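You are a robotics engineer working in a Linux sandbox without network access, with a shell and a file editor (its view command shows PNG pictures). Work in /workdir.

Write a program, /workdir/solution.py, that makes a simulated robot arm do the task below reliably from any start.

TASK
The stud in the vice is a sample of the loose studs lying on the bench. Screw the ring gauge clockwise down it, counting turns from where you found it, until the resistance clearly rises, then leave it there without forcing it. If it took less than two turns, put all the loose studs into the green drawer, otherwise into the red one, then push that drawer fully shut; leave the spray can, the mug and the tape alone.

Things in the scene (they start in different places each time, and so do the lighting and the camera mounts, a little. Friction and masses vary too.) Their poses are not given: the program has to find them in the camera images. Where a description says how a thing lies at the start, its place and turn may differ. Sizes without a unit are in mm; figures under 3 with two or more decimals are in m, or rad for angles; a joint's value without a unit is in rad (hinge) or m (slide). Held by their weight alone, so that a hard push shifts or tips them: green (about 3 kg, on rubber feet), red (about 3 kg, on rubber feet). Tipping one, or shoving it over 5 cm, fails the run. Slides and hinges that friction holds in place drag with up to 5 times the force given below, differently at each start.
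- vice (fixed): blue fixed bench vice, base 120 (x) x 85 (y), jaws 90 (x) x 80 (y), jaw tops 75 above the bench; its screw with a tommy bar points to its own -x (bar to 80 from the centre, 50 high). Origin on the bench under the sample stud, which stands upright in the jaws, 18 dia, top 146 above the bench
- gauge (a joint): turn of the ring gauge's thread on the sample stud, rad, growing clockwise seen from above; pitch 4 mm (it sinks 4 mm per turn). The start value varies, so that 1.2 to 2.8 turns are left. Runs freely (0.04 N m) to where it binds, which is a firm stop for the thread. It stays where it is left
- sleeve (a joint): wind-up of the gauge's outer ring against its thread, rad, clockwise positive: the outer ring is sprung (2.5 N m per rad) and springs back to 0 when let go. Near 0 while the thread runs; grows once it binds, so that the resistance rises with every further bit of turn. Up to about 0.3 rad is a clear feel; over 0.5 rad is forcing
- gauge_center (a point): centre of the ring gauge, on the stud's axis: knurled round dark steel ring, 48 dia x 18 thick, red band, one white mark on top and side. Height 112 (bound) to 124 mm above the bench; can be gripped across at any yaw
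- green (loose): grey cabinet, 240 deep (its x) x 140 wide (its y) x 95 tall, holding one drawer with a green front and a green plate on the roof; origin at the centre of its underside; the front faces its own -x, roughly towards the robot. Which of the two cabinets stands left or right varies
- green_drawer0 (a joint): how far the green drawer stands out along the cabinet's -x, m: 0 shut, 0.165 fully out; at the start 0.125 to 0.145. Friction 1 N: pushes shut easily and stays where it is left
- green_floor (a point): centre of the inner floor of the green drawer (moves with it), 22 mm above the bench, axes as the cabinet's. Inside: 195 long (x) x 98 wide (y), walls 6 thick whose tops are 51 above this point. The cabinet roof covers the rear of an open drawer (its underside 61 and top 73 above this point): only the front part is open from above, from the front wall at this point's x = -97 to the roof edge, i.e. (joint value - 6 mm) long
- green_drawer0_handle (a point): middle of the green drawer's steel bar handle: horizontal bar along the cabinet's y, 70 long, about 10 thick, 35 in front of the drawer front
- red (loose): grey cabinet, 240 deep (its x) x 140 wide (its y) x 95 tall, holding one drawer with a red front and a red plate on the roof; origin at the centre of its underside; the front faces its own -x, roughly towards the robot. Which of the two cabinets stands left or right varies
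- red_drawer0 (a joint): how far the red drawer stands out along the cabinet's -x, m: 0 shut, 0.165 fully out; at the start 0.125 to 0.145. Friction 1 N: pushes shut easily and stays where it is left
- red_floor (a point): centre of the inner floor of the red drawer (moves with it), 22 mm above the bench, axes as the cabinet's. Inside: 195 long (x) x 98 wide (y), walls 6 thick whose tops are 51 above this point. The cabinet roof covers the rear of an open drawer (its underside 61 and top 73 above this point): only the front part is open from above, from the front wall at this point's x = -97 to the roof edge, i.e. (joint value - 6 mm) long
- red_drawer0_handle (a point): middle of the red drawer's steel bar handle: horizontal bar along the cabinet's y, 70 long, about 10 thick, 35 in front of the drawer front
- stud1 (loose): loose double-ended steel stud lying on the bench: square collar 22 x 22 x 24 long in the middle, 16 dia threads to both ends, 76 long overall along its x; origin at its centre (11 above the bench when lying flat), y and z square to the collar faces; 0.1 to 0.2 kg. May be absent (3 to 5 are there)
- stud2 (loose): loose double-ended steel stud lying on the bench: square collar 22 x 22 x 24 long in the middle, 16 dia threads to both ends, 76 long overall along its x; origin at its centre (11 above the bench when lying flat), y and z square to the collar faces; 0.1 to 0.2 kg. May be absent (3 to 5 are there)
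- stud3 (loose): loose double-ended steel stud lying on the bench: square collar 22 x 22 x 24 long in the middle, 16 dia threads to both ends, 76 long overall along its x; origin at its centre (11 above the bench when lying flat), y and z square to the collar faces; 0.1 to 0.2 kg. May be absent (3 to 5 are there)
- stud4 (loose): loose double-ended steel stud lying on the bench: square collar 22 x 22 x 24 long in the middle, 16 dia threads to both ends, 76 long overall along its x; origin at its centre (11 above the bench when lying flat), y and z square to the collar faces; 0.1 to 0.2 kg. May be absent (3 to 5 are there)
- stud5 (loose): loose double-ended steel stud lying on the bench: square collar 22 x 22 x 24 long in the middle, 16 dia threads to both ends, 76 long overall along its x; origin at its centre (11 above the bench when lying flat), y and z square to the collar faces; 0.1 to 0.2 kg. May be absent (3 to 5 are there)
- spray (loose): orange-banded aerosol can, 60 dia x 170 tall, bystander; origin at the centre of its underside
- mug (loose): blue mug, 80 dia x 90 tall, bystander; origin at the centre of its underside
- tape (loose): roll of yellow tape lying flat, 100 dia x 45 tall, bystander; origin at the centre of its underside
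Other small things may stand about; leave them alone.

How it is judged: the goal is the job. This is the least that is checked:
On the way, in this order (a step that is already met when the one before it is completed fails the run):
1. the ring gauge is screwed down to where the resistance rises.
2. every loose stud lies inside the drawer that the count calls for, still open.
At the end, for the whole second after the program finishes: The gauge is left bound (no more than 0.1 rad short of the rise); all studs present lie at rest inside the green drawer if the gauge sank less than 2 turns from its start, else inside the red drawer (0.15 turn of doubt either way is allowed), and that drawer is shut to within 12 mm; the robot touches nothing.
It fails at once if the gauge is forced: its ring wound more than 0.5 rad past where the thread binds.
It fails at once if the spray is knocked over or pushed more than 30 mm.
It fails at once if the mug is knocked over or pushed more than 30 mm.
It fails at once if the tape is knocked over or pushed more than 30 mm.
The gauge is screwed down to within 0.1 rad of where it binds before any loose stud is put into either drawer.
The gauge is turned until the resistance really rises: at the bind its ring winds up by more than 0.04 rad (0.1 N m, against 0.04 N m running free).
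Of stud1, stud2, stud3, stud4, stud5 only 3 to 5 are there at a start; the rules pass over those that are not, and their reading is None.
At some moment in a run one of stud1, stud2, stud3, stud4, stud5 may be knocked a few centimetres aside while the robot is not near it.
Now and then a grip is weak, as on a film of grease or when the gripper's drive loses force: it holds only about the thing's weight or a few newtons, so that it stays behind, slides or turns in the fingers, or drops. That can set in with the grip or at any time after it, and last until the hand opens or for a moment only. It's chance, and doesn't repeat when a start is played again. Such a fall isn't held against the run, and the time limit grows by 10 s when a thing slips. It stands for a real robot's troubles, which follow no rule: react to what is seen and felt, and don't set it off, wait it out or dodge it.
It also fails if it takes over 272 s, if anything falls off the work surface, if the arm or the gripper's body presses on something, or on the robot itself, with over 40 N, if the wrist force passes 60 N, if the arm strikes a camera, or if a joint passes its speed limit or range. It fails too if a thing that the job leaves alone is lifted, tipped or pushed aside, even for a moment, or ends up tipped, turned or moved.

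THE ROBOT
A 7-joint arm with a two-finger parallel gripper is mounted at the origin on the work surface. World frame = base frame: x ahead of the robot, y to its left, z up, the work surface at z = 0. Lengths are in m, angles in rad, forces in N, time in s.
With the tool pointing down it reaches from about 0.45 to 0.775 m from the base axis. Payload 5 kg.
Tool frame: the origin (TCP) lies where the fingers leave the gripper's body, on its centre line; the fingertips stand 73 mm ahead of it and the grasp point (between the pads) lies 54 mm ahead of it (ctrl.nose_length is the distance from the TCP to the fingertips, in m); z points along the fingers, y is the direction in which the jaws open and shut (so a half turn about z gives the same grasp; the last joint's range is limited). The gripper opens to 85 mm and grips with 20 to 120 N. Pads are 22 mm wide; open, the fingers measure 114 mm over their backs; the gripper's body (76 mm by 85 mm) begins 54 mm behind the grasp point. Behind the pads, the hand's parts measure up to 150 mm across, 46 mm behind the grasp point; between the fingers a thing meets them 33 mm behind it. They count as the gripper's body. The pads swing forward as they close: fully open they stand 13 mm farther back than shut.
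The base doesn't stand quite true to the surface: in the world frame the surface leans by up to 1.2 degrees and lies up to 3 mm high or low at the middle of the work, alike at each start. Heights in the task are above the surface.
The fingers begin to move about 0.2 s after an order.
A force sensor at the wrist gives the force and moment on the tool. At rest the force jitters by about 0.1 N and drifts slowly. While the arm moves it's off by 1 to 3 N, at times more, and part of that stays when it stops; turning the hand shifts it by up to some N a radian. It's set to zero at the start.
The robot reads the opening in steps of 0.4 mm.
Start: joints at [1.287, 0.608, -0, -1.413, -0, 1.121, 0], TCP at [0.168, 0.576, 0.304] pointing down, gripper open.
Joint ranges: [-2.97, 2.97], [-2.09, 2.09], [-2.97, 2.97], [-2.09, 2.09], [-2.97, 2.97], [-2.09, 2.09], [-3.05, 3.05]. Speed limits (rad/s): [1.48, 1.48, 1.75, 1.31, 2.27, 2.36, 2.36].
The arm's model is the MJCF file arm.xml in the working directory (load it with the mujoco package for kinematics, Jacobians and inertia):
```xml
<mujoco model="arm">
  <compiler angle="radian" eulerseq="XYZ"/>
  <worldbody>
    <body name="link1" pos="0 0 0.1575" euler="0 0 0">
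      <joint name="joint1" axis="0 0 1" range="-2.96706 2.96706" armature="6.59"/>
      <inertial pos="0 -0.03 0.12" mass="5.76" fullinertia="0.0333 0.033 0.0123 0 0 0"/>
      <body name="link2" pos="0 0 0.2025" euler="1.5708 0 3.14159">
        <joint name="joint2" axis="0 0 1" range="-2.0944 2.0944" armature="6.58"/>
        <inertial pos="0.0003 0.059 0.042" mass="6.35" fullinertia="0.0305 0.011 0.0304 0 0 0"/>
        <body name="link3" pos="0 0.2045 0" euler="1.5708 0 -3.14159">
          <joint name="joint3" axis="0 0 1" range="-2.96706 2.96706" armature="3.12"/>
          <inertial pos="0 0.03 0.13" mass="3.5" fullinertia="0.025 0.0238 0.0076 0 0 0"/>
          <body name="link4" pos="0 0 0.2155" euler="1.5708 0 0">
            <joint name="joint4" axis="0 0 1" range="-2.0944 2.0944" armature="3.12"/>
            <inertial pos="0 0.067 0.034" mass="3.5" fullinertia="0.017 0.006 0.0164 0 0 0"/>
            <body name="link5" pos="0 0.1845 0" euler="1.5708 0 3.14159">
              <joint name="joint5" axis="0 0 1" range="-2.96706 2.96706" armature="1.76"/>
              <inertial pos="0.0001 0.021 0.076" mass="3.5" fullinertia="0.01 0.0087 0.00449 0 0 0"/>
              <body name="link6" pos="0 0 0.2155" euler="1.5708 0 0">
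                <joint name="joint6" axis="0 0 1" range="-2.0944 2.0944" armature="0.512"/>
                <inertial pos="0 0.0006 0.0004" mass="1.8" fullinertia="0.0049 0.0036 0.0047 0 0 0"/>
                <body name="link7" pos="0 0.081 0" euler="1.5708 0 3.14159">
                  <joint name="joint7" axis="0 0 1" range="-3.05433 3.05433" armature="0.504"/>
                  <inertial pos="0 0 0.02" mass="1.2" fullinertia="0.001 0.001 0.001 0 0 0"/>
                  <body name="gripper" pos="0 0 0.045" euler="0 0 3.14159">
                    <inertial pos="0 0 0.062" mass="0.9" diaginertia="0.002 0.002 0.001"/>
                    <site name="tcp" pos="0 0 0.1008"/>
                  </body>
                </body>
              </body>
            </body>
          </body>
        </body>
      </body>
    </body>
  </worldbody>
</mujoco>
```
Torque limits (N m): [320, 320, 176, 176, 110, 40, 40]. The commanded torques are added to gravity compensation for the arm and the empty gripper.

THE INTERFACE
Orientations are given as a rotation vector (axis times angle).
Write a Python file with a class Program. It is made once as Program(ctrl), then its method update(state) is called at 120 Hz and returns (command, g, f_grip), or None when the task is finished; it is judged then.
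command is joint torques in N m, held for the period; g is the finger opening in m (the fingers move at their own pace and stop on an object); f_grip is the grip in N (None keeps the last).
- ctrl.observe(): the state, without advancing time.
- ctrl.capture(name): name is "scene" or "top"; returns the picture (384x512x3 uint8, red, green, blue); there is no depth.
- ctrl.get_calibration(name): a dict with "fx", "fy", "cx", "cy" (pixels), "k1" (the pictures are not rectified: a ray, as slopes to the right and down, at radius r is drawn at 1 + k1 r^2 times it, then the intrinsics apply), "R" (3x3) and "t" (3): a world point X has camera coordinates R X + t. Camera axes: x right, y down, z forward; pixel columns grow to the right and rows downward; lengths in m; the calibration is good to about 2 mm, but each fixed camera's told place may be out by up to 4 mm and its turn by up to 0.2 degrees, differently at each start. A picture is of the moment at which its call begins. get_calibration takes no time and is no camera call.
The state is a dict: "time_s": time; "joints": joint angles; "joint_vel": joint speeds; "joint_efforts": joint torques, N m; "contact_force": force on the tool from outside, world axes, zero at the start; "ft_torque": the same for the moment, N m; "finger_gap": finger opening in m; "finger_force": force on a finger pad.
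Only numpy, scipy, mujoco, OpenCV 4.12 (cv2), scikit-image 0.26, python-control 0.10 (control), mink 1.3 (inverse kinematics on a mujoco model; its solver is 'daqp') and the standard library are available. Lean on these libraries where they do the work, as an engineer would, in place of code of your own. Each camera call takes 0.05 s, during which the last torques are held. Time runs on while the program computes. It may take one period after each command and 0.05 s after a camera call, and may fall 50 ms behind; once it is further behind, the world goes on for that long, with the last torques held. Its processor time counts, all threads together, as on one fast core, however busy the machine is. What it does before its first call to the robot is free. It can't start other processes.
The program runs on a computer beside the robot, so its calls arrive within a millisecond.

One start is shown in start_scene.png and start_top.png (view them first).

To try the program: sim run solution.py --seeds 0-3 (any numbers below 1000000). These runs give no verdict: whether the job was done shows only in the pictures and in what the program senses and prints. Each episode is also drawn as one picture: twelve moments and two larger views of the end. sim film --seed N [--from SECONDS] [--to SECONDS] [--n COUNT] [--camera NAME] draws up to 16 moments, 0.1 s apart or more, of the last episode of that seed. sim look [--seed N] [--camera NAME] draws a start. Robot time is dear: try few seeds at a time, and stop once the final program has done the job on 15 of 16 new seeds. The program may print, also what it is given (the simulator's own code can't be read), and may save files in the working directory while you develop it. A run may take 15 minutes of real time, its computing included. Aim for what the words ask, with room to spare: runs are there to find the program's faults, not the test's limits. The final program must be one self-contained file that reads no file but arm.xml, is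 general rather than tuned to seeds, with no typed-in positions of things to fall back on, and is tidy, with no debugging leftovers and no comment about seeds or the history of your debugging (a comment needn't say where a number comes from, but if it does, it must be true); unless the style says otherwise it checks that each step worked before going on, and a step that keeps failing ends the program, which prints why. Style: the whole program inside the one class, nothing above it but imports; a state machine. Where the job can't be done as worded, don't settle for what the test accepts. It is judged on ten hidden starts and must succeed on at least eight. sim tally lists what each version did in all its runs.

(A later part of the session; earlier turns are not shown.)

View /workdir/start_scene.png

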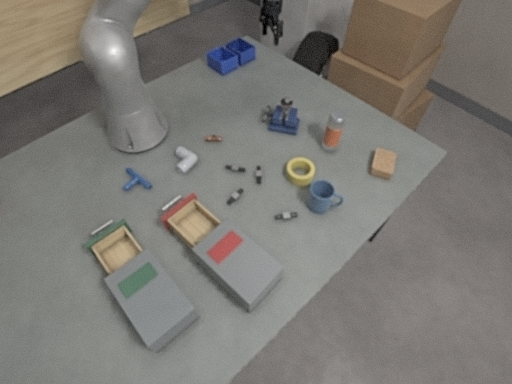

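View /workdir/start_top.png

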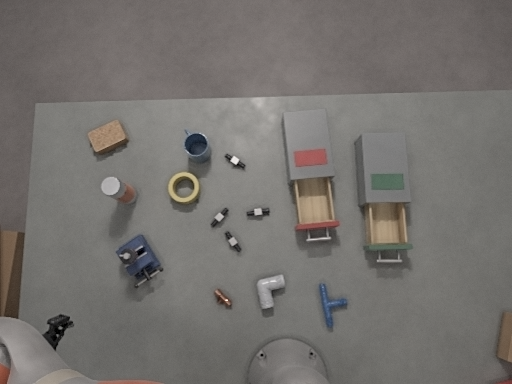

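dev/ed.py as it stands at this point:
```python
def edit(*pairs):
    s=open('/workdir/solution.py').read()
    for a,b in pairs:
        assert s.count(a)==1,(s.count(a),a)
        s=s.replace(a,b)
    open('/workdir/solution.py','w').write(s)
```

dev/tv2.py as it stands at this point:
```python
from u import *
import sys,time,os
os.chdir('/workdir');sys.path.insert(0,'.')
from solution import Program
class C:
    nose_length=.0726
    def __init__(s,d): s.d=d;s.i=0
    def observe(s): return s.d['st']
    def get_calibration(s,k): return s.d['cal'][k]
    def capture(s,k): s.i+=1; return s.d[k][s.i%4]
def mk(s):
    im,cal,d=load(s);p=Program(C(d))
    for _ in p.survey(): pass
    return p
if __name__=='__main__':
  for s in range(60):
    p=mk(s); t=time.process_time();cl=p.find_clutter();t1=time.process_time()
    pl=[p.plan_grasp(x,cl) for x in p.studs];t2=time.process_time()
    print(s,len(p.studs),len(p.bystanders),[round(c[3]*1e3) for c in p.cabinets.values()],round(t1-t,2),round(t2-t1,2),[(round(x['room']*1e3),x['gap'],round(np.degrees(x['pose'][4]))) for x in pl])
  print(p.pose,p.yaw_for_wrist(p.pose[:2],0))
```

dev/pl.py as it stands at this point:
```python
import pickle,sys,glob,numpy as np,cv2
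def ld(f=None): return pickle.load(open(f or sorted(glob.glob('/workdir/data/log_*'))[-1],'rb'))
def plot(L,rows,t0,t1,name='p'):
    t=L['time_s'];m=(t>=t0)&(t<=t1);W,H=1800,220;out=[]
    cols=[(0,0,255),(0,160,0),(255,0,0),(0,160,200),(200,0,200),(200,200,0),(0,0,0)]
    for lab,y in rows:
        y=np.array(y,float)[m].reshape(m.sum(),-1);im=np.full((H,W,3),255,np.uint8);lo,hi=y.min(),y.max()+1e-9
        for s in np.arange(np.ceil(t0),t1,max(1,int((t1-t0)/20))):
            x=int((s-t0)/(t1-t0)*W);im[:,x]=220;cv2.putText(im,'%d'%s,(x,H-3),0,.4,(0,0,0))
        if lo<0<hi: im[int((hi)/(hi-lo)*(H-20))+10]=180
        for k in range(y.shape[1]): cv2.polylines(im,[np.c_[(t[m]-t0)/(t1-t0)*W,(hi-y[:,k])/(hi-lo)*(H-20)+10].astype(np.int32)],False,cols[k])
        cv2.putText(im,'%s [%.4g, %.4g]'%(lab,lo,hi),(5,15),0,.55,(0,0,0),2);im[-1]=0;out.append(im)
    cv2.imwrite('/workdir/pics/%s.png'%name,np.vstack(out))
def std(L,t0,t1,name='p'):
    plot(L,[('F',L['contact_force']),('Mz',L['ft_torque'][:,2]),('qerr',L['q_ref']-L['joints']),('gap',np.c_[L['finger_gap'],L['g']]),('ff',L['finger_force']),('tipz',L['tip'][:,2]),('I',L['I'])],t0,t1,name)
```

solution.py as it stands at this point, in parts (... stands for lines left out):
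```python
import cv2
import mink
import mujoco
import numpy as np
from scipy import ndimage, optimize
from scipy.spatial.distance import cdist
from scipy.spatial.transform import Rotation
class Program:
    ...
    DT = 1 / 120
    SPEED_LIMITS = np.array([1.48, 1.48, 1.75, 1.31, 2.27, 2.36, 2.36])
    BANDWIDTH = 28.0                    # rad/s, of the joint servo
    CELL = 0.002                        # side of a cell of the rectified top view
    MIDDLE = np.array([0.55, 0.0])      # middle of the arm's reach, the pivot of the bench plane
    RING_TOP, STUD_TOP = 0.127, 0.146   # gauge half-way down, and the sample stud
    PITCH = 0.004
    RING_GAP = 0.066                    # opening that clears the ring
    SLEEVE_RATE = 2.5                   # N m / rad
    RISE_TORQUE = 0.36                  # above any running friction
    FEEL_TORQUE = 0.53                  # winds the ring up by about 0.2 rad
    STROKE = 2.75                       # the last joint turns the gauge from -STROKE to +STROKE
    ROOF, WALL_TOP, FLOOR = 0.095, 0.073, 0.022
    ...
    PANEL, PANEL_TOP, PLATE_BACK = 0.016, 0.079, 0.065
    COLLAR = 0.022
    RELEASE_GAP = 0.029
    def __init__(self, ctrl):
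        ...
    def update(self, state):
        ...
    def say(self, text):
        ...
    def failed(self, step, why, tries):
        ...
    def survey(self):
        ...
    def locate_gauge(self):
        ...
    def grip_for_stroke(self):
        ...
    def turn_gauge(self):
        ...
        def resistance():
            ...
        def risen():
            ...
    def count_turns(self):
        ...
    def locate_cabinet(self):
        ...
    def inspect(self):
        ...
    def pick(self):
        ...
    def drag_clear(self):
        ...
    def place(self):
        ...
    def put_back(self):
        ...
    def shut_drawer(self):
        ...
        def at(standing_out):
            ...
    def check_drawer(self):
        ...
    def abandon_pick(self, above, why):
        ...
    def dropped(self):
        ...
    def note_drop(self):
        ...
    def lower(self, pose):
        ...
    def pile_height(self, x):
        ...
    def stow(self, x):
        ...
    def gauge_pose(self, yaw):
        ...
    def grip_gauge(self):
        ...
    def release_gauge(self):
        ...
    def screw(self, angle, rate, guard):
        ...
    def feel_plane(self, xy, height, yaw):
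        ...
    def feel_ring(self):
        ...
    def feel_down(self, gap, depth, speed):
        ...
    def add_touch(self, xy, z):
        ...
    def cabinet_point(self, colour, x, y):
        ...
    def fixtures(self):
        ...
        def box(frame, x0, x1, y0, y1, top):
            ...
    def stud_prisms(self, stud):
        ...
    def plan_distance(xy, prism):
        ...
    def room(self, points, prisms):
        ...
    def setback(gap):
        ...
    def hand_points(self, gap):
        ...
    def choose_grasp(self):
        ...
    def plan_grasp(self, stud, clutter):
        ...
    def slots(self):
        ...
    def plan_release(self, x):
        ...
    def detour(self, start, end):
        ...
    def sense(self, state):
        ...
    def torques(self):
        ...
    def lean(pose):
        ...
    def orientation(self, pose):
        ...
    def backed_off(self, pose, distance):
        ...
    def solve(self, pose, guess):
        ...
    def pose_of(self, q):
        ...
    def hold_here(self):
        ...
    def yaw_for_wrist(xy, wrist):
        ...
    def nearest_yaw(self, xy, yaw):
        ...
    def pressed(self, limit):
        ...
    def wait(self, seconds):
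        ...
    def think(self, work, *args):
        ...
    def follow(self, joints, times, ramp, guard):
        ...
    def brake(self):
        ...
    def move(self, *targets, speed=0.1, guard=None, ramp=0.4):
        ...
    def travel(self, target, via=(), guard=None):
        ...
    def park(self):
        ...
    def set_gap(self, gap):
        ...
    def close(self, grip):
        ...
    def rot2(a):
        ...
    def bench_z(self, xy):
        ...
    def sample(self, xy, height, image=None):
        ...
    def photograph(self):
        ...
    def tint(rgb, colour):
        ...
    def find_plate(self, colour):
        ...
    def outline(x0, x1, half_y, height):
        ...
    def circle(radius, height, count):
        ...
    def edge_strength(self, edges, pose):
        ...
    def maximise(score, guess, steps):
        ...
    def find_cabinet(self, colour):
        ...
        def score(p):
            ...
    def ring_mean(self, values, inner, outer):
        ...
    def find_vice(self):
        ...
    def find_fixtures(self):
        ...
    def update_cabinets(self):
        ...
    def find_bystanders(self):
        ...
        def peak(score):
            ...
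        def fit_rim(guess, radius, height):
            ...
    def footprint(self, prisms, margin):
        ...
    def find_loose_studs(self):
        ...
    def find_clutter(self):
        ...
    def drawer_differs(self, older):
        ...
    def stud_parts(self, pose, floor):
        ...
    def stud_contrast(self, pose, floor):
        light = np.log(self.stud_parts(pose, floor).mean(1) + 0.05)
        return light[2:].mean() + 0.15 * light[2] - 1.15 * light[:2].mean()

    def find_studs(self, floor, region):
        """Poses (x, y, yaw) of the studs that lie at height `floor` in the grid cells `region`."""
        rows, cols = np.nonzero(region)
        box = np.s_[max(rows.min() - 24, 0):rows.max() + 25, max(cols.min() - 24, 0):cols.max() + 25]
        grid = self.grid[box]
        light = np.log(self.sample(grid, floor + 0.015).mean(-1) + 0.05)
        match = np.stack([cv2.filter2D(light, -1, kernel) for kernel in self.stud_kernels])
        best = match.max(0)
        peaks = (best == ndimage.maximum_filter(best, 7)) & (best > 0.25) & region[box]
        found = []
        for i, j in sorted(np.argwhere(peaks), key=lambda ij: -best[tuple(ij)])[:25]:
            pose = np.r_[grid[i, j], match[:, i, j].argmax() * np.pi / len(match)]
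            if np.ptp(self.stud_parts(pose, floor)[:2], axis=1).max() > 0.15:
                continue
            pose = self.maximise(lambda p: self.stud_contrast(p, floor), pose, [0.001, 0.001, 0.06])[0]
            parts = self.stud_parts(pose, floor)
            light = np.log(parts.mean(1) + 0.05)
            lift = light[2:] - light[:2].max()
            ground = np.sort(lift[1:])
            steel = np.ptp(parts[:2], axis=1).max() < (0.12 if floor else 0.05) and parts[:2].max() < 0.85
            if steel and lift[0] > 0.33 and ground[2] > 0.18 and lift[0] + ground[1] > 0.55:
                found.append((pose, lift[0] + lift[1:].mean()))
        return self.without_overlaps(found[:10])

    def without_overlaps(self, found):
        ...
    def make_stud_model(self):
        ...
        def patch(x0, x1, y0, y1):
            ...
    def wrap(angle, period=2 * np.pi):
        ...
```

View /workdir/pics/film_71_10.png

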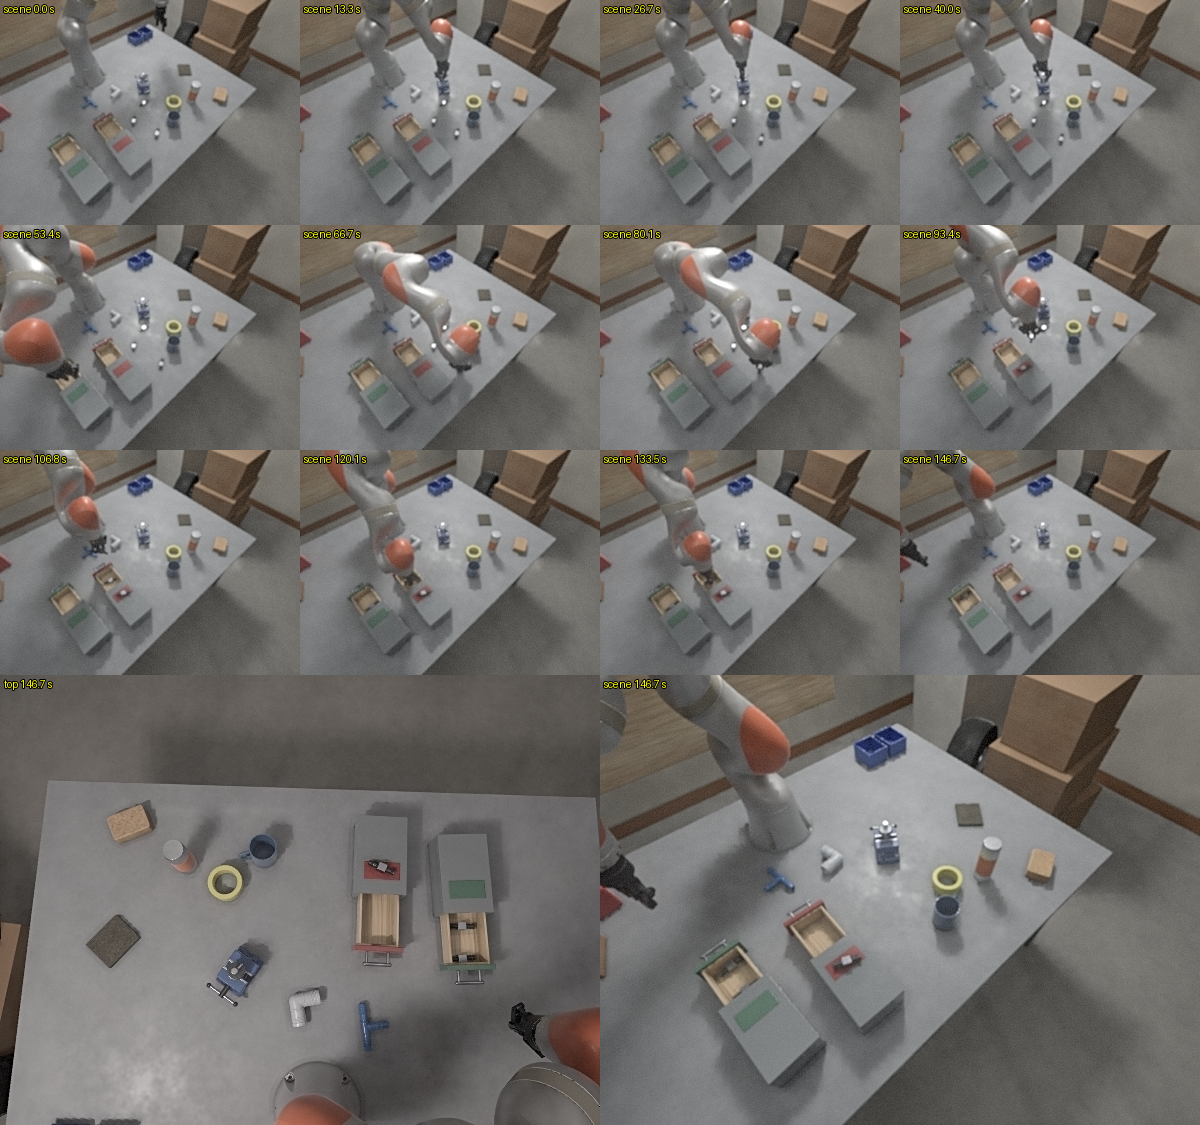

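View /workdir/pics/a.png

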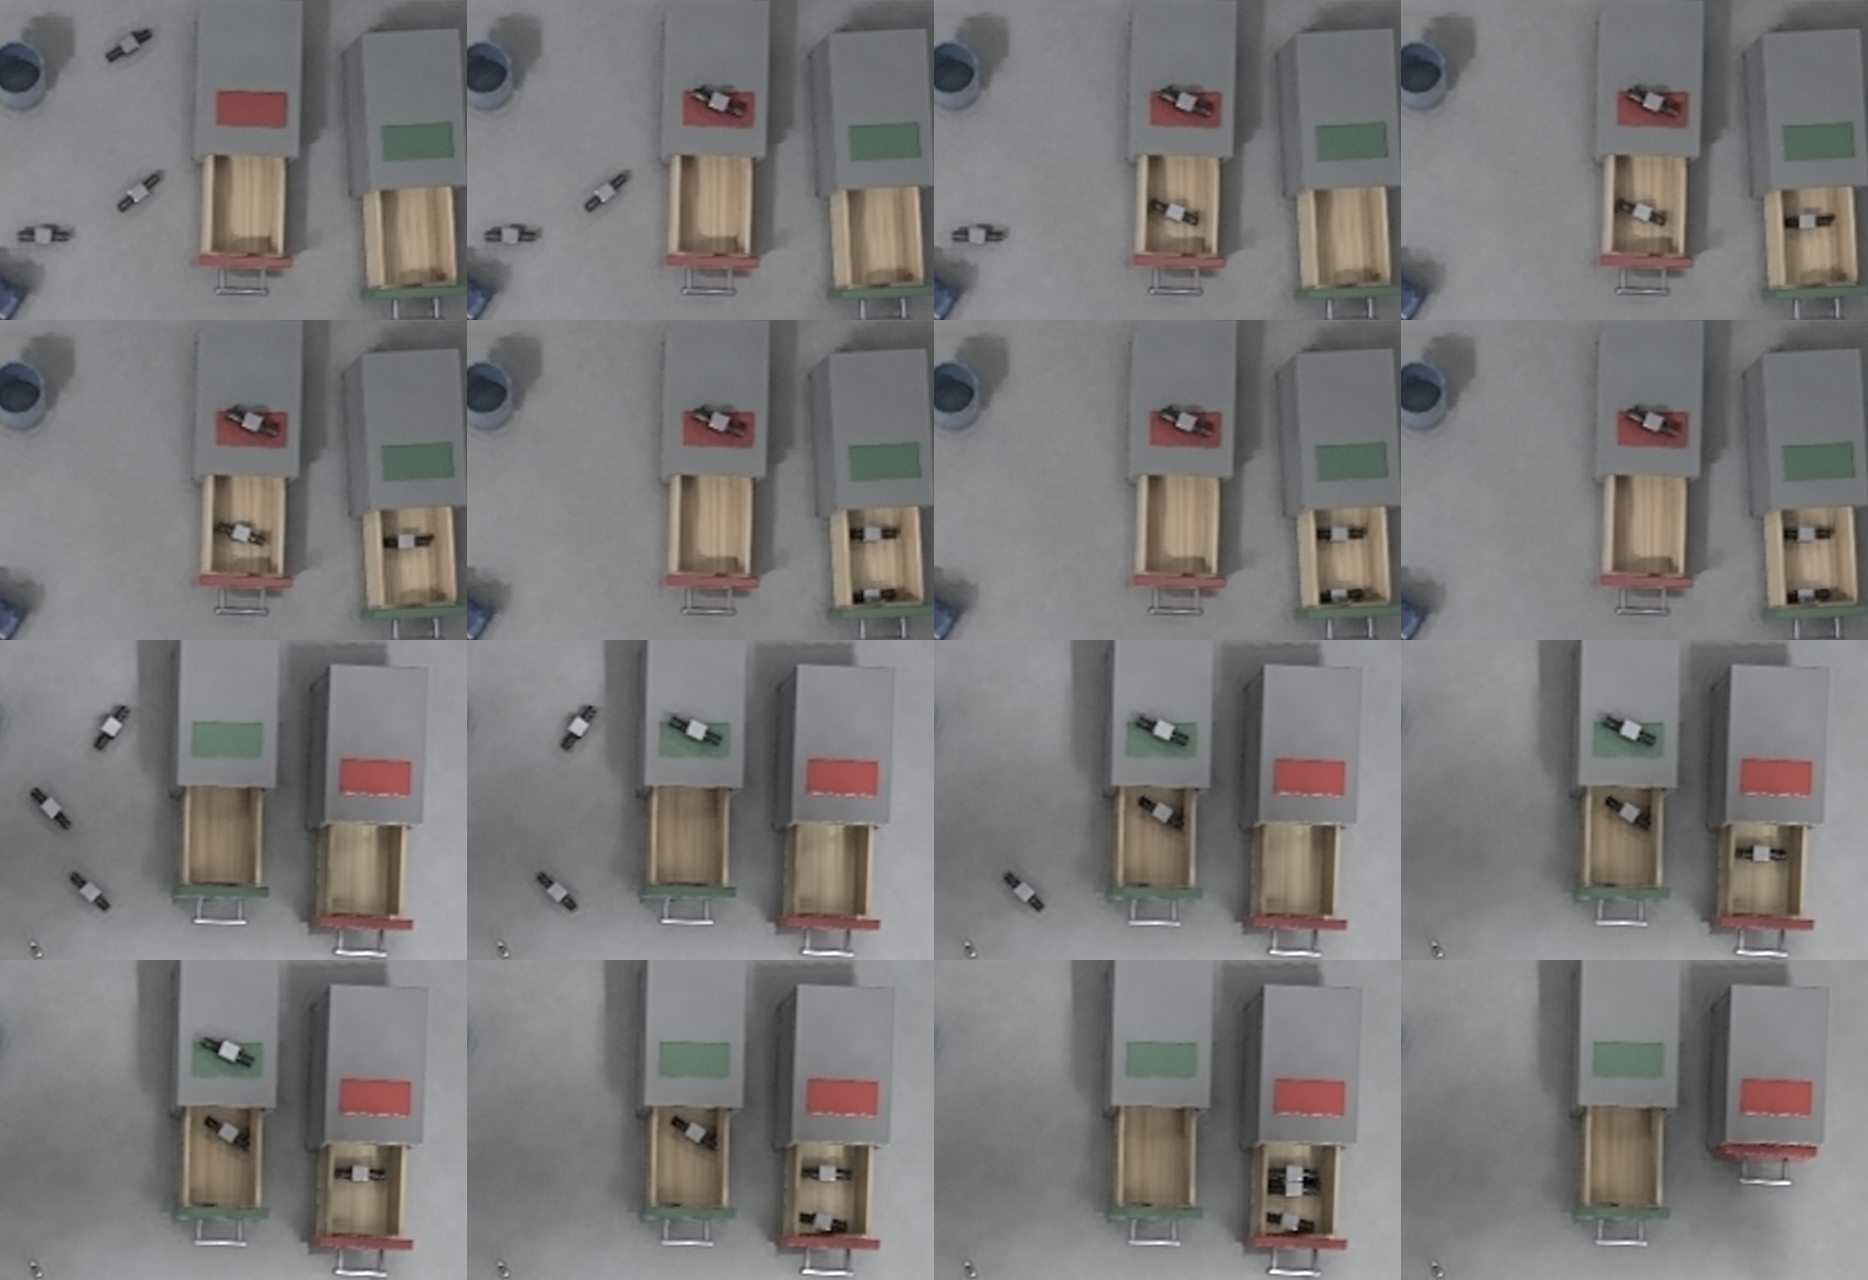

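```bash
cd /workdir/dev; python - <<'E'
from ed import edit
edit(('np.log(self.stud_parts(pose, floor).mean(1) + 0.05)','np.log(self.stud_parts(pose, floor).max(1) + 0.05)'),
('floor + 0.015).mean(-1) + 0.05)','floor + 0.015).max(-1) + 0.05)'),
('light = np.log(parts.mean(1) + 0.05)','light = np.log(parts.max(1) + 0.05)'),
('axis=1).max() > 0.15:','axis=1).max() > tinge + 0.1:'),
('< (0.12 if floor else 0.05) and','< tinge and'),
('''        found = []
        for i, j''','''        tinge = 0.2 if floor else 0.05      # the threads take on the colour of a plate or of wood
        found = []
        for i, j'''))
E
python - <<'E' | grep -v found
from pl import *
from tv2 import *
N=[]
for s in range(60):
    p=mk(s);n=len(p.studs);p.failures={'a':1};N.append(n)
    st=p.find_loose_studs()
    if len(st)!=n: print(s,n,np.round(st,3))
print(''.join(map(str,N)));print('454554453433445544544453'+'343553345543453555543343443433554443')
for f,s,c in zip(sorted(glob.glob('/workdir/data/log_*')),(10,8),('green','red')):
    d=ld(f);p=mk(s);p.cal=d['cal'];p.colour=c;p.failures={'a':1};p.tip=d['L']['tip'][-1];o=[]
    for P in d['P'][1:10]:
        p.image=P['im'].astype(np.float32);p.plane=P['plane'];p.shift=P['shift'];p.update_cabinets()
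        o.append([round(x[3]*1e3) for x in p.find_loose_studs()])
    print(o)
E
cat ../solution.py; awk 'length>110' ../solution.py | wc -l
```

```text
454554453433445544544453343553345543455355543343442433554443
454554453433445544544453343553345543453555543343443433554443
[[0, 0, 0], [0, 0, 0], [0, 0, 95], [0, 95, 22], [95, 22], [95, 22], [95], [95], [95]]
[[0, 0, 0], [0, 0, 0], [0, 0, 95], [0, 95, 22], [95, 22], [95, 22], [22], [], []]
import cv2
import mink
import mujoco
import numpy as np
from scipy import ndimage, optimize
from scipy.spatial.distance import cdist
from scipy.spatial.transform import Rotation


class Program:
    """Screws the ring gauge down, puts the studs into the drawer the count calls for, shuts it.

    A state machine: each state is a generator that yields once a control period and returns the
    name of the next state. A step that can't be done raises RuntimeError, which ends the program.

    A hand pose is (x, y, z, yaw, roll): the place of the shut fingertips, the direction of the
    pads' width, and the hand's tilt about that direction. A height is counted from the bench.
    """

    DT = 1 / 120
    SPEED_LIMITS = np.array([1.48, 1.48, 1.75, 1.31, 2.27, 2.36, 2.36])
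    BANDWIDTH = 28.0                    # rad/s, of the joint servo
    CELL = 0.002                        # side of a cell of the rectified top view
    MIDDLE = np.array([0.55, 0.0])      # middle of the arm's reach, the pivot of the bench plane

    RING_TOP, STUD_TOP = 0.127, 0.146   # gauge half-way down, and the sample stud
    PITCH = 0.004
    RING_GAP = 0.066                    # opening that clears the ring
    SLEEVE_RATE = 2.5                   # N m / rad
    RISE_TORQUE = 0.36                  # above any running friction
    FEEL_TORQUE = 0.53                  # winds the ring up by about 0.2 rad
    STROKE = 2.75                       # the last joint turns the gauge from -STROKE to +STROKE

    ROOF, WALL_TOP, FLOOR = 0.095, 0.073, 0.022
    # Measured in the pictures: the drawer front's thickness and height, and how far the middle
    # of the coloured plate lies behind the roof's front edge.
    PANEL, PANEL_TOP, PLATE_BACK = 0.016, 0.079, 0.065
    COLLAR = 0.022
    RELEASE_GAP = 0.029

    def __init__(self, ctrl):
        self.model = mujoco.MjModel.from_xml_path("arm.xml")
        self.data = mujoco.MjData(self.model)
        self.ik = mink.Configuration(self.model)
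        self.tool_task = mink.FrameTask("tcp", "site", position_cost=1.0, orientation_cost=0.3)
        self.posture_task = mink.PostureTask(self.model, cost=[0, 0, 0.008, 0, 0.004, 0, 0])
        self.posture_task.set_target(np.zeros(7))
        self.grid = np.moveaxis(np.mgrid[0.2:0.9:self.CELL, -0.62:0.64:self.CELL], 0, -1)
        self.make_stud_model()

        self.ctrl = ctrl
        self.nose = ctrl.nose_length
        self.cal = ctrl.get_calibration("top")
        self.camera = -self.cal["R"].T @ self.cal["t"]
        self.state = ctrl.observe()
        self.q_ref, self.v_ref, self.a_ref = np.array(self.state["joints"]), np.zeros(7), np.zeros(7)
        self.integral, self.steady = np.zeros(7), np.zeros(7)
        self.soft, self.coasting = False, False
        self.gap, self.grip = 0.085, 40.0
        self.force, self.twist = np.zeros(3), 0.0
        self.sense(self.state)
        self.pose = np.r_[self.tip, np.arctan2(self.axes[1, 0], self.axes[0, 0]), 0.0]

        self.touches = []               # (x, y, z) of points found on the bench plane
        self.plane = np.zeros(3)        # its z at MIDDLE and its two slopes
        self.shift = np.zeros(2)        # true place of a thing minus its place by the calibration
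        self.vice, self.cabinets, self.bystanders = None, {}, []
        self.studs = []
        self.image = None
        self.ring_start = None          # z of the ring's top before it is turned
        self.turned, self.strokes = 0.0, 0
        self.free_twist = 0.0           # moment reading just before the gauge is gripped
        self.colour, self.total = None, 0
        self.plan, self.held, self.slot = None, None, None
        self.outcome = "start"          # how the last stud left the hand
        self.stowed = []                # (x in the cabinet's frame, height of the top) of each stud
        self.failed_grasps, self.empty_spots = [], []
        self.failures = {}
        self.running = self.survey()

    def update(self, state):
        self.sense(state)
        while True:
            try:
                next(self.running)
                return self.torques(), self.gap, self.grip
            except StopIteration as finished:
                if finished.value is None:
                    return None
                self.running = getattr(self, finished.value)()
            except RuntimeError as error:
                self.say(f"stopping: {error}")
                return None

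    def say(self, text):
        print(f"[{self.state['time_s']:5.1f} s] {text}")

    def failed(self, step, why, tries):
        """Note that a step has failed; give up when it has done so `tries` times."""
        self.failures[step] = self.failures.get(step, 0) + 1
        self.say(why)
        if self.failures[step] >= tries:
            raise RuntimeError(f"{step} failed {tries} times ({why})")

    # ------------------------------------------------------------------ states

    def survey(self):
        """Find everything, with the arm out of the way."""
        yield from self.photograph()
        if not (yield from self.think(self.find_fixtures)):
            self.failed("the survey", "the vice or a cabinet isn't to be seen", 3)
            return "survey"
        self.studs = yield from self.think(self.find_loose_studs)
        self.total = len(self.studs)
        self.say(f"found the vice, both cabinets and {self.total} studs")
        return "locate_gauge"

    def locate_gauge(self):
        """Feel the sample stud's height, then centre the hand with two pinches at right angles."""
        yaw = self.yaw_for_wrist(self.vice[:2], np.pi / 2 - self.STROKE)
        if not (yield from self.feel_plane(self.vice[:2], self.STUD_TOP, yaw)):
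            self.failed("finding the sample stud", "the sample stud's top wasn't felt", 3)
            yield from self.park()
            return "survey"
        yield from self.set_gap(0.074)
        seen = yield from self.think(self.find_vice)
        if seen is not None:
            self.vice = seen
        seen = self.vice[:2].copy()
        for turn in (0.0, np.pi / 2):
            blocked = yield from self.move(self.gauge_pose(yaw + turn), speed=0.04, guard=self.pressed(15))
            held = not blocked and (yield from self.grip_gauge())
            across = self.axes[:2, 1]
            offset = across * (across @ (self.tip[:2] - self.vice[:2]))
            yield from self.release_gauge()
            if not held:
                self.failed("gripping the gauge", "the gauge isn't between the fingers", 3)
                yield from self.park()
                return "survey"
            self.vice[:2] += offset
        self.shift += self.vice[:2] - seen
        self.ring_start = yield from self.feel_ring()
        return "grip_for_stroke"

    def grip_for_stroke(self):
        """Wind the wrist back and take hold of the gauge."""
        yield from self.set_gap(self.RING_GAP)
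        pose = self.gauge_pose(self.yaw_for_wrist(self.vice[:2], -self.STROKE))
        blocked = yield from self.move(pose, speed=0.04, guard=self.pressed(20))
        if not blocked and (yield from self.grip_gauge()):
            return "turn_gauge"
        self.failed("gripping the gauge", "the gauge isn't between the fingers", 3)
        yield from self.release_gauge()
        return "grip_for_stroke"

    def turn_gauge(self):
        """One clockwise stroke, to the end of the wrist's range or until the resistance rises."""
        start, history, bound = self.pose[3], [0.0] * 30, False

        def resistance():
            return self.twist - self.free_twist

        def risen():
            history.append(resistance())
            return history[-1] > self.RISE_TORQUE

        if (yield from self.screw(self.STROKE - self.q_ref[6], 1.1, risen)):
            yield from self.screw(0.2, 0.25, lambda: resistance() > self.FEEL_TORQUE)
            yield from self.wait(0.2)
            felt, wound_at = resistance(), self.pose[3]
            self.say(f"the resistance rose to {felt:.2f} N m")
            # Ease the ring back to its running torque, so that it doesn't snap back when let go.
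            running = max(history[-30], 0.0) + 0.03
            yield from self.screw(-max(felt, 0) / self.SLEEVE_RATE, 0.3, lambda: resistance() < running)
            eased = self.pose[3] - wound_at > 0.7 * (felt - running) / self.SLEEVE_RATE
            bound = felt > 0.85 * self.FEEL_TORQUE and eased
        yield from self.release_gauge()
        self.turned += start - self.pose[3]
        self.strokes += 1
        if bound:
            return "count_turns"
        if self.strokes >= 8:
            raise RuntimeError("the gauge hasn't bound after 8 strokes")
        return "grip_for_stroke"

    def count_turns(self):
        """Check the wrist's count against how far the ring has sunk, as the fingers may have slid."""
        by_wrist = self.turned / (2 * np.pi)
        by_depth = (self.ring_start - (yield from self.feel_ring())) / self.PITCH
        turns = by_wrist if abs(by_wrist - by_depth) < 0.08 else by_depth
        self.colour = "green" if turns < 2 else "red"
        self.say(f"bound after {turns:.2f} turns ({by_wrist:.2f} by the wrist, {by_depth:.2f} by depth): "
                 f"the studs go into the {self.colour} drawer")
        return "locate_cabinet"

    def locate_cabinet(self):
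        """Feel the height of the chosen cabinet's roof."""
        xy = self.cabinet_point(self.colour, 0.04, 0)
        if not (yield from self.feel_plane(xy, self.ROOF, self.yaw_for_wrist(xy, 0))):
            self.failed("finding the cabinet", "the cabinet's roof wasn't felt", 2)
            return "locate_cabinet"
        return "inspect"

    def inspect(self):
        """See how the last try ended, then choose the next stud or go on to shut the drawer."""
        yield from self.park()
        image_before, count_before = self.image, len(self.studs)
        yield from self.photograph()
        yield from self.think(self.update_cabinets)
        self.studs = yield from self.think(self.find_loose_studs)
        if self.outcome == "start":
            self.total = max(3, min(self.total, len(self.studs)))
        elif self.outcome == "dropped":
            if len(self.studs) < count_before and self.drawer_differs(image_before):
                self.say("the stud fell into the right drawer")
                self.stow(self.slot)
        elif self.outcome == "released":
            if len(self.studs) < count_before or self.drawer_differs(image_before):
                self.stow(self.slot)
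            else:
                self.failed("placing", "the stud didn't arrive in the drawer", 4)
        self.outcome = None
        if self.studs:
            self.plan = yield from self.think(self.choose_grasp)
            if self.plan["room"] > -0.002:
                return "pick"
            self.failed("reaching a stud", "there is no room for the hand round any stud", 3)
        elif len(self.stowed) < self.total:
            self.failed("finding a stud", "a stud is missing and isn't to be seen", 4)
        else:
            self.say(f"{len(self.stowed)} studs are in the drawer and none is left outside")
            return "shut_drawer"
        return "inspect"

    def pick(self):
        """Straddle the stud, feel for the surface under it, and grip."""
        plan = self.plan
        stud, pose = plan["stud"], plan["pose"]
        above = self.backed_off(pose, 0.04)
        self.gap = plan["gap"]
        yield from self.travel(above)
        yield from self.wait(0.1)
        guard = self.pressed(6)
        hit = yield from self.move(self.backed_off(pose, 0.005), speed=0.03, guard=guard, ramp=0.25)
        if not hit:
            hit = yield from self.move(self.backed_off(pose, -0.012), speed=0.01, guard=guard, ramp=0.15)
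        error = self.tip[2] - pose[2]
        if not hit or error > 0.007:
            return (yield from self.abandon_pick(above, f"the fingers stopped {error * 1000:.0f} mm up"))
        if stud[3] == 0 and self.axes[2, 2] < -0.9995 and abs(error) < 0.003:
            self.add_touch(self.tip[:2], self.tip[2] + self.setback(self.gap))
        lift = (0.004 if pose[4] == 0 else 0.002) + self.setback(self.gap)
        yield from self.move(np.r_[pose[:2], self.tip[2] + lift, pose[3:]], ramp=0.15)
        centre = np.r_[stud[:2], self.bench_z(stud[:2]) + stud[3] + self.COLLAR / 2]
        self.held = self.axes.T @ (centre - self.tip) * [1, 0, 1]
        gap = yield from self.close(45.0)
        dragging = plan["drag"].any()
        if not (0.010 if dragging else self.COLLAR - 0.003) < gap < self.COLLAR + 0.003:
            if gap < 0.005:
                self.empty_spots.append(stud[:2])
            yield from self.set_gap(max(plan["gap"], gap + 0.006))
            return (yield from self.abandon_pick(above, f"the fingers closed to {gap * 1000:.0f} mm"))
        if dragging:
            return "drag_clear"
        yield from self.move(above, ramp=0.3)
        return "place"

    def drag_clear(self):
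        """Draw a hemmed-in stud along the bench by its thread, so that its collar can be reached."""
        yield from self.move(self.pose + np.r_[self.plan["drag"], 0, 0], speed=0.02, guard=self.pressed(6))
        yield from self.set_gap(self.plan["gap"])
        yield from self.move(self.backed_off(self.pose, 0.04))
        self.failed("reaching a collar", "a stud had to be drawn clear first", 5)
        return "inspect"

    def place(self):
        """Carry the stud to the drawer and lower it as far as the hand fits in."""
        for self.slot in self.slots():
            pose = yield from self.think(self.plan_release, self.slot)
            above = np.r_[pose[:2], self.bench_z(pose[:2]) + self.ROOF + 0.01, pose[3:]]
            if not self.dropped():
                yield from self.travel(above, via=self.detour(self.pose[:2], pose[:2]), guard=self.dropped)
            hit = yield from self.lower(pose)
            if self.dropped():
                return self.note_drop()
            bottom = (self.tip + self.axes @ self.held)[2] - self.COLLAR / 2 - self.bench_z(pose[:2])
            if not hit or bottom < self.FLOOR + 0.032:
                yield from self.set_gap(self.RELEASE_GAP)
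                fall = max(bottom - self.pile_height(self.slot), 0)
                self.say(f"let go of a stud about {fall * 1000:.0f} mm above its place")
                self.outcome = "released"
                yield from self.move(above, speed=0.12, ramp=0.3)
                return "inspect"
            yield from self.move(above)
            if bottom > self.WALL_TOP - 0.006:
                break
        self.failed("placing", "the stud meets something too high up in the drawer", 4)
< truncated lines 302-808 >
...d
    def tint(rgb, colour):
        """How strongly each pixel shows the colour; 0 or less for grey."""
        r, g, b = np.moveaxis(rgb, -1, 0)
        if colour == "red":
            return np.minimum(r - g, r - 2 * g + b)
        if colour == "green":
            return np.minimum(g - r, 2 * (g - b))
        if colour == "yellow":
            return np.minimum(r, g) - b
        return np.minimum(b - r, 2 * (b - g))

    def find_plate(self, colour):
        """Centre and direction of the short side of a roof's coloured plate, or None."""
        tint = self.tint(self.sample(self.grid, self.ROOF), colour)
        labels, _ = ndimage.label(tint > 0.04)
        best, least_misfit = None, 0.02
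        for number, box in enumerate(ndimage.find_objects(labels), 1):
            inside = labels[box] == number
            if inside.sum() < 400:
                continue
            xy = self.grid[box][inside & (tint[box] > 0.4 * np.percentile(tint[box][inside], 70))]
            spread, axes = np.linalg.eigh(np.cov(xy.T))
            misfit = np.abs(np.sqrt(12 * spread) - (0.05, 0.10)).max()
            if misfit < least_misfit:
                best, least_misfit = (xy.mean(0), axes[:, 0]), misfit
        return best

    @staticmethod
    def outline(x0, x1, half_y, height):
        """Points on a level rectangle's edges, as rows of x, y, height and the normal's x, y."""
        along = np.arange(x0 + 0.004, x1 - 0.003, 0.005)
        across = np.arange(0.004 - half_y, half_y - 0.003, 0.005)
        return np.array([(x, y, height, 0, 1) for x in along for y in (-half_y, half_y)]
                        + [(x, y, height, 1, 0) for x in (x0, x1) for y in across])

    @staticmethod
    def circle(radius, height, count):
        a = np.arange(count) * 2 * np.pi / count
        return np.c_[radius * np.cos(a), radius * np.sin(a), np.full(count, height),
                     np.cos(a), np.sin(a)]

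    def edge_strength(self, edges, pose):
        """Mean colour step across the model edges when they stand at pose (x, y, yaw)."""
        turn = self.rot2(pose[2]).T
        xy, step = edges[:, :2] @ turn + pose[:2], 0.002 * edges[:, 3:] @ turn
        a, b = self.sample(np.stack([xy + step, xy - step]), edges[:, 2])
        return np.sqrt(np.linalg.norm(a - b, axis=1) + 0.02).mean()

    @staticmethod
    def maximise(score, guess, steps):
        simplex = np.vstack([guess, guess + np.diag(steps)])
        fit = optimize.minimize(lambda p: -score(p), guess, method="Nelder-Mead", options=dict(
            initial_simplex=simplex, xatol=2e-4, fatol=1e-3, maxfev=200))
        return fit.x, -fit.fun

    def find_cabinet(self, colour):
        """(x, y, yaw, how far out the drawer stands); the origin is mid roof front edge."""
        plate = self.find_plate(colour)
        if plate is None:
            return None
        centre, inwards = plate
        inwards = inwards * np.sign(inwards @ centre)
        yaw = np.arctan2(inwards[1], inwards[0])
        origin = centre - self.PLATE_BACK * inwards
        outs = np.arange(0.0, 0.17, 0.001)
        strip = np.stack(np.broadcast_arrays(-outs[:, None] - self.PANEL / 2,
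                                             np.linspace(-0.05, 0.05, 21)), -1)
        tint = self.tint(self.sample(strip @ self.rot2(yaw).T + origin, self.PANEL_TOP), colour)
        profile = ndimage.uniform_filter1d(np.clip(tint, 0, None).mean(1), 15, mode="nearest")
        if profile.max() < 0.03:
            return None
        plate_edges = self.outline(self.PLATE_BACK - 0.025, self.PLATE_BACK + 0.025, 0.05, self.ROOF)
        body = np.vstack([plate_edges, plate_edges, self.outline(0, 0.224, 0.07, self.ROOF)])
        front = self.outline(-self.PANEL, 0, 0.066, self.PANEL_TOP)
        front = np.vstack([front, front])

        def score(p):
            return self.edge_strength(np.vstack([body, front - [p[3], 0, 0, 0, 0]]), p)

        guess = np.r_[origin, yaw, outs[profile.argmax()]]
        return self.maximise(score, guess, [0.001, 0.001, 0.01, 0.002])[0]

    def ring_mean(self, values, inner, outer):
        """Mean of a grid of values over a ring round each cell."""
        radius = np.hypot(*np.mgrid[-28:29, -28:29]) * self.CELL
        kernel = ((radius >= inner) & (radius <= outer)).astype(np.float32)
        return cv2.filter2D(values, -1, kernel / kernel.sum())

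    def find_vice(self):
        """(x, y, yaw) of the vice: a dark grey disc round a bright stud, among blue jaws."""
        level = self.sample(self.grid, self.RING_TOP)
        blue = self.tint(level, "blue")
        jaws = self.ring_mean(np.clip(blue, 0, 0.3), 0.028, 0.040)
        stud = self.ring_mean(self.sample(self.grid, self.STUD_TOP).mean(-1), 0, 0.006)
        disc = self.ring_mean(level.mean(-1), 0.015, 0.021)
        score = (jaws - 2 * self.ring_mean(np.abs(blue), 0, 0.021)
                 + 0.5 * np.clip(stud - disc, -0.5, 0.5)) * (jaws > 0.06)
        if score.max() < 0.15:
            return None
        ring = np.vstack([self.circle(0.024, self.RING_TOP, 48), self.circle(0.009, self.STUD_TOP, 24)])
        guess = self.grid.reshape(-1, 2)[score.argmax()]
        xy = self.maximise(lambda p: self.edge_strength(ring, np.r_[p, 0]), guess, [0.001] * 2)[0]
        bar = [(x, y, 0.05, 1, 0) for x in (-0.077, -0.083) for y in np.linspace(-0.04, 0.04, 17)]
        body = np.vstack([self.outline(-0.045, 0.045, 0.04, 0.075),
                          self.outline(-0.06, 0.06, 0.0425, 0.012), bar])
        yaws = np.arange(-np.pi, np.pi, 0.04)
        return np.r_[xy, max(yaws, key=lambda a: self.edge_strength(body, np.r_[xy, a]))]

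    def find_fixtures(self):
        """Find all but the studs; False if the vice or a cabinet is not seen."""
        self.vice = self.find_vice()
        self.cabinets = {colour: self.find_cabinet(colour) for colour in ("green", "red")}
        if self.vice is None or any(c is None for c in self.cabinets.values()):
            return False
        self.bystanders = self.find_bystanders()
        return True

    def update_cabinets(self):
        """Measure both cabinets again; False if the chosen one is not seen."""
        seen = {colour: self.find_cabinet(colour) for colour in self.cabinets}
        self.cabinets.update({colour: c for colour, c in seen.items() if c is not None})
        return seen[self.colour] is not None

    def find_bystanders(self):
        """The spray can, the tape, the mug and its handle, as prisms."""
        taken = [(*c[:3], 0.23, 0.07, 0, 0) for c in self.cabinets.values()]
        free = ~self.footprint(taken + [(*self.vice, 0.06, 0.0425, 0, 0)], 0.03)
        free &= np.linalg.norm(self.grid, axis=-1) > 0.35

        def peak(score):
            return self.grid.reshape(-1, 2)[(score * free).argmax()]

        def fit_rim(guess, radius, height):
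            rim = self.circle(radius, height, 48)
            starts = guess + np.mgrid[-0.012:0.013:0.003, -0.012:0.013:0.003].reshape(2, -1).T
            return max(starts, key=lambda xy: self.edge_strength(rim, np.r_[xy, 0]))

        yellow = self.tint(self.sample(self.grid, 0.045), "yellow")
        tape = peak(self.ring_mean(yellow, 0.038, 0.048) - self.ring_mean(yellow, 0, 0.025))
        # The camera sees the near side of the can's band, about a radius short of its axis.
        band = peak(self.ring_mean(self.tint(self.sample(self.grid, 0.075), "red"), 0, 0.016))
        away = band - self.camera[:2]
        spray = fit_rim(band + 0.024 * away / np.linalg.norm(away), 0.03, 0.17)
        mug = peak(self.ring_mean(self.tint(self.sample(self.grid, 0.06), "blue"), 0, 0.04))
        mug = fit_rim(mug, 0.04, 0.09)
        # The handle is the direction that is bluer than its neighbours just outside the rim.
        angles = np.radians(np.arange(0, 360, 3))
        rays = mug + np.linspace(0.052, 0.066, 5)[:, None, None] * np.c_[np.cos(angles), np.sin(angles)]
        blue = ndimage.gaussian_filter1d(self.tint(self.sample(rays, 0.06), "blue"), 1.0, mode="wrap")
        handle = angles[np.median(2 * blue - np.roll(blue, 8, 1) - np.roll(blue, -8, 1), axis=0).argmax()]
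        return [(*spray, 0, 0, 0, 0.032, 0.17), (*tape, 0, 0, 0, 0.052, 0.045), (*mug, 0, 0, 0, 0.043, 0.09),
                (*(mug + 0.055 * self.rot2(handle)[:, 0]), handle, 0.012, 0.002, 0.009, 0.08)]

    def footprint(self, prisms, margin):
        """The grid cells within `margin` of the prisms."""
        coarse = self.grid[::2, ::2]
        near = np.zeros(coarse.shape[:2], bool)
        for prism in prisms:
            near |= self.plan_distance(coarse, prism) < margin
        return near.repeat(2, 0).repeat(2, 1)[:self.grid.shape[0], :self.grid.shape[1]]

    def find_loose_studs(self):
        """(x, y, yaw, height of the surface under it) of each stud outside the chosen drawer.

        A spot where the fingers have twice closed on nothing only looks like a stud.
        """
        roofs = [(*self.cabinet_point(k, 0.112, 0), c[2], 0.112, 0.07, 0, 0) for k, c in self.cabinets.items()]
        drawers = {k: (*self.cabinet_point(k, -c[3] / 2, 0), c[2], c[3] / 2, 0.055, 0, 0)
                   for k, c in self.cabinets.items()}
        camera = self.camera
        behind_hand = camera + (self.tip - camera) * camera[2] / (camera[2] - self.tip[2] - 0.06)
        hidden = [(*behind_hand[:2], 0, 0, 0, 0.14, 0), *self.fixtures()[:2], *roofs, *drawers.values()]
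        hidden += [(*a, 0, 0, 0, 0.004, 0) for i, a in enumerate(self.empty_spots)
                   for b in self.empty_spots[:i] if np.linalg.norm(a - b) < 0.01]
        bench = ~self.footprint(hidden, 0.006)
        bench &= np.abs(np.linalg.norm(self.grid, axis=-1) - 0.565) < 0.245
        places = [(0.0, bench)]
        if self.failures:
            places += [(self.ROOF, self.footprint(roofs, 0)),
                       (self.FLOOR, self.footprint([d for k, d in drawers.items() if k != self.colour], -0.012))]
        return [np.r_[pose, floor] for floor, region in places for pose in self.find_studs(floor, region)]

    def find_clutter(self):
        """Places of coloured or shiny spots on the bench that belong to nothing known."""
        view = self.sample(self.grid, 0.01)
        light = np.clip(100 * view.mean(-1), 0, 255).astype(np.uint8)
        shiny = light > 1.3 * np.maximum(cv2.medianBlur(light, 51), 90)
        known = self.fixtures() + [p for stud in self.studs for p in self.stud_prisms(stud)]
        odd = (shiny | (np.ptp(view, axis=-1) > 0.2)) & ~self.footprint(known, 0.012)
        return self.grid[::3, ::3][ndimage.maximum_filter(odd, 3)[::3, ::3]]

    def drawer_differs(self, older):
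        """Whether the chosen drawer's inside has changed since an older picture."""
        frame = self.cabinets[self.colour]
        inside = np.moveaxis(np.mgrid[0.01:0.115:self.CELL, -0.045:0.045:self.CELL], 0, -1) - (frame[3], 0)
        xy = inside @ self.rot2(frame[2]).T + frame[:2]
        now, then = (self.sample(xy, self.FLOOR + 0.015, image) + 0.05 for image in (self.image, older))
        return (np.abs(np.log(now / then)).max(-1) > 0.22).sum() * self.CELL ** 2 > 2e-4

    def stud_parts(self, pose, floor):
        """Mean colours of a stud's two threads, its collar and six patches of ground round it."""
        xy = self.stud_probes @ self.rot2(pose[2]).T + pose[:2]
        return self.sample(xy, floor + self.stud_heights).mean(1)

    def stud_contrast(self, pose, floor):
        light = np.log(self.stud_parts(pose, floor).max(1) + 0.05)
        return light[2:].mean() + 0.15 * light[2] - 1.15 * light[:2].mean()

    def find_studs(self, floor, region):
        """Poses (x, y, yaw) of the studs that lie at height `floor` in the grid cells `region`."""
        rows, cols = np.nonzero(region)
        box = np.s_[max(rows.min() - 24, 0):rows.max() + 25, max(cols.min() - 24, 0):cols.max() + 25]
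        grid = self.grid[box]
        light = np.log(self.sample(grid, floor + 0.015).max(-1) + 0.05)
        match = np.stack([cv2.filter2D(light, -1, kernel) for kernel in self.stud_kernels])
        best = match.max(0)
        peaks = (best == ndimage.maximum_filter(best, 7)) & (best > 0.25) & region[box]
        tinge = 0.2 if floor else 0.05      # the threads take on the colour of a plate or of wood
        found = []
        for i, j in sorted(np.argwhere(peaks), key=lambda ij: -best[tuple(ij)])[:25]:
            pose = np.r_[grid[i, j], match[:, i, j].argmax() * np.pi / len(match)]
            if np.ptp(self.stud_parts(pose, floor)[:2], axis=1).max() > tinge + 0.1:
                continue
            pose = self.maximise(lambda p: self.stud_contrast(p, floor), pose, [0.001, 0.001, 0.06])[0]
            parts = self.stud_parts(pose, floor)
            light = np.log(parts.max(1) + 0.05)
            lift = light[2:] - light[:2].max()
            ground = np.sort(lift[1:])
            steel = np.ptp(parts[:2], axis=1).max() < tinge and parts[:2].max() < 0.85
            if steel and lift[0] > 0.33 and ground[2] > 0.18 and lift[0] + ground[1] > 0.55:
                found.append((pose, lift[0] + lift[1:].mean()))
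        return self.without_overlaps(found[:10])

    def without_overlaps(self, found):
        """The best-scoring set of studs that don't overlap (two neighbours' threads mimic a third)."""
        along = np.linspace(-0.03, 0.03, 13)[:, None]
        axes = [pose[:2] + along * self.rot2(pose[2])[:, 0] for pose, _ in found]
        sets = [[]]
        for i, axis in enumerate(axes):
            sets += [s + [i] for s in sets if all(cdist(axis, axes[j]).min() > 0.012 for j in s)]
        return [found[i][0] for i in max(sets, key=lambda s: sum(found[i][1] ** 2 for i in s))]

    def make_stud_model(self):
        """Sample points of a stud's parts, and one matched filter for each 10 degrees of yaw."""
        def patch(x0, x1, y0, y1):
            return np.mgrid[x0:x1:6j, y0:y1:4j].reshape(2, -1).T / 1000
        thread, side, end = patch(15, 36, -6, 6), patch(15, 36, 11, 16), patch(41, 46, -6, 6)
        collar = patch(-9, 9, -8, 8)
        self.stud_probes = np.stack([thread, -thread, collar, side, -side, side * [1, -1],
                                     side * [-1, 1], end, -end])
        self.stud_heights = np.array([0.013] * 2 + [0.022] + [0.010] * 6)[:, None]
        cells = np.moveaxis(np.mgrid[-24:25, -24:25], 0, -1) * self.CELL
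        self.stud_kernels = []
        for yaw in np.arange(18) * np.pi / 18:
            x, y = np.moveaxis(np.abs(cells @ self.rot2(yaw)), -1, 0)
            dark = (x > 0.013) & (x < 0.038) & (y < 0.0075)
            collar = (x < 0.011) & (y < 0.010)
            ground = (x > 0.013) & (x < 0.046) & (y < 0.016) & ((x > 0.040) | (y > 0.010))
            kernel = 0.4 * collar / collar.sum() + 0.6 * ground / ground.sum() - dark / dark.sum()
            self.stud_kernels.append(kernel.astype(np.float32))

    @staticmethod
    def wrap(angle, period=2 * np.pi):
        return (angle + period / 2) % period - period / 2
3
```

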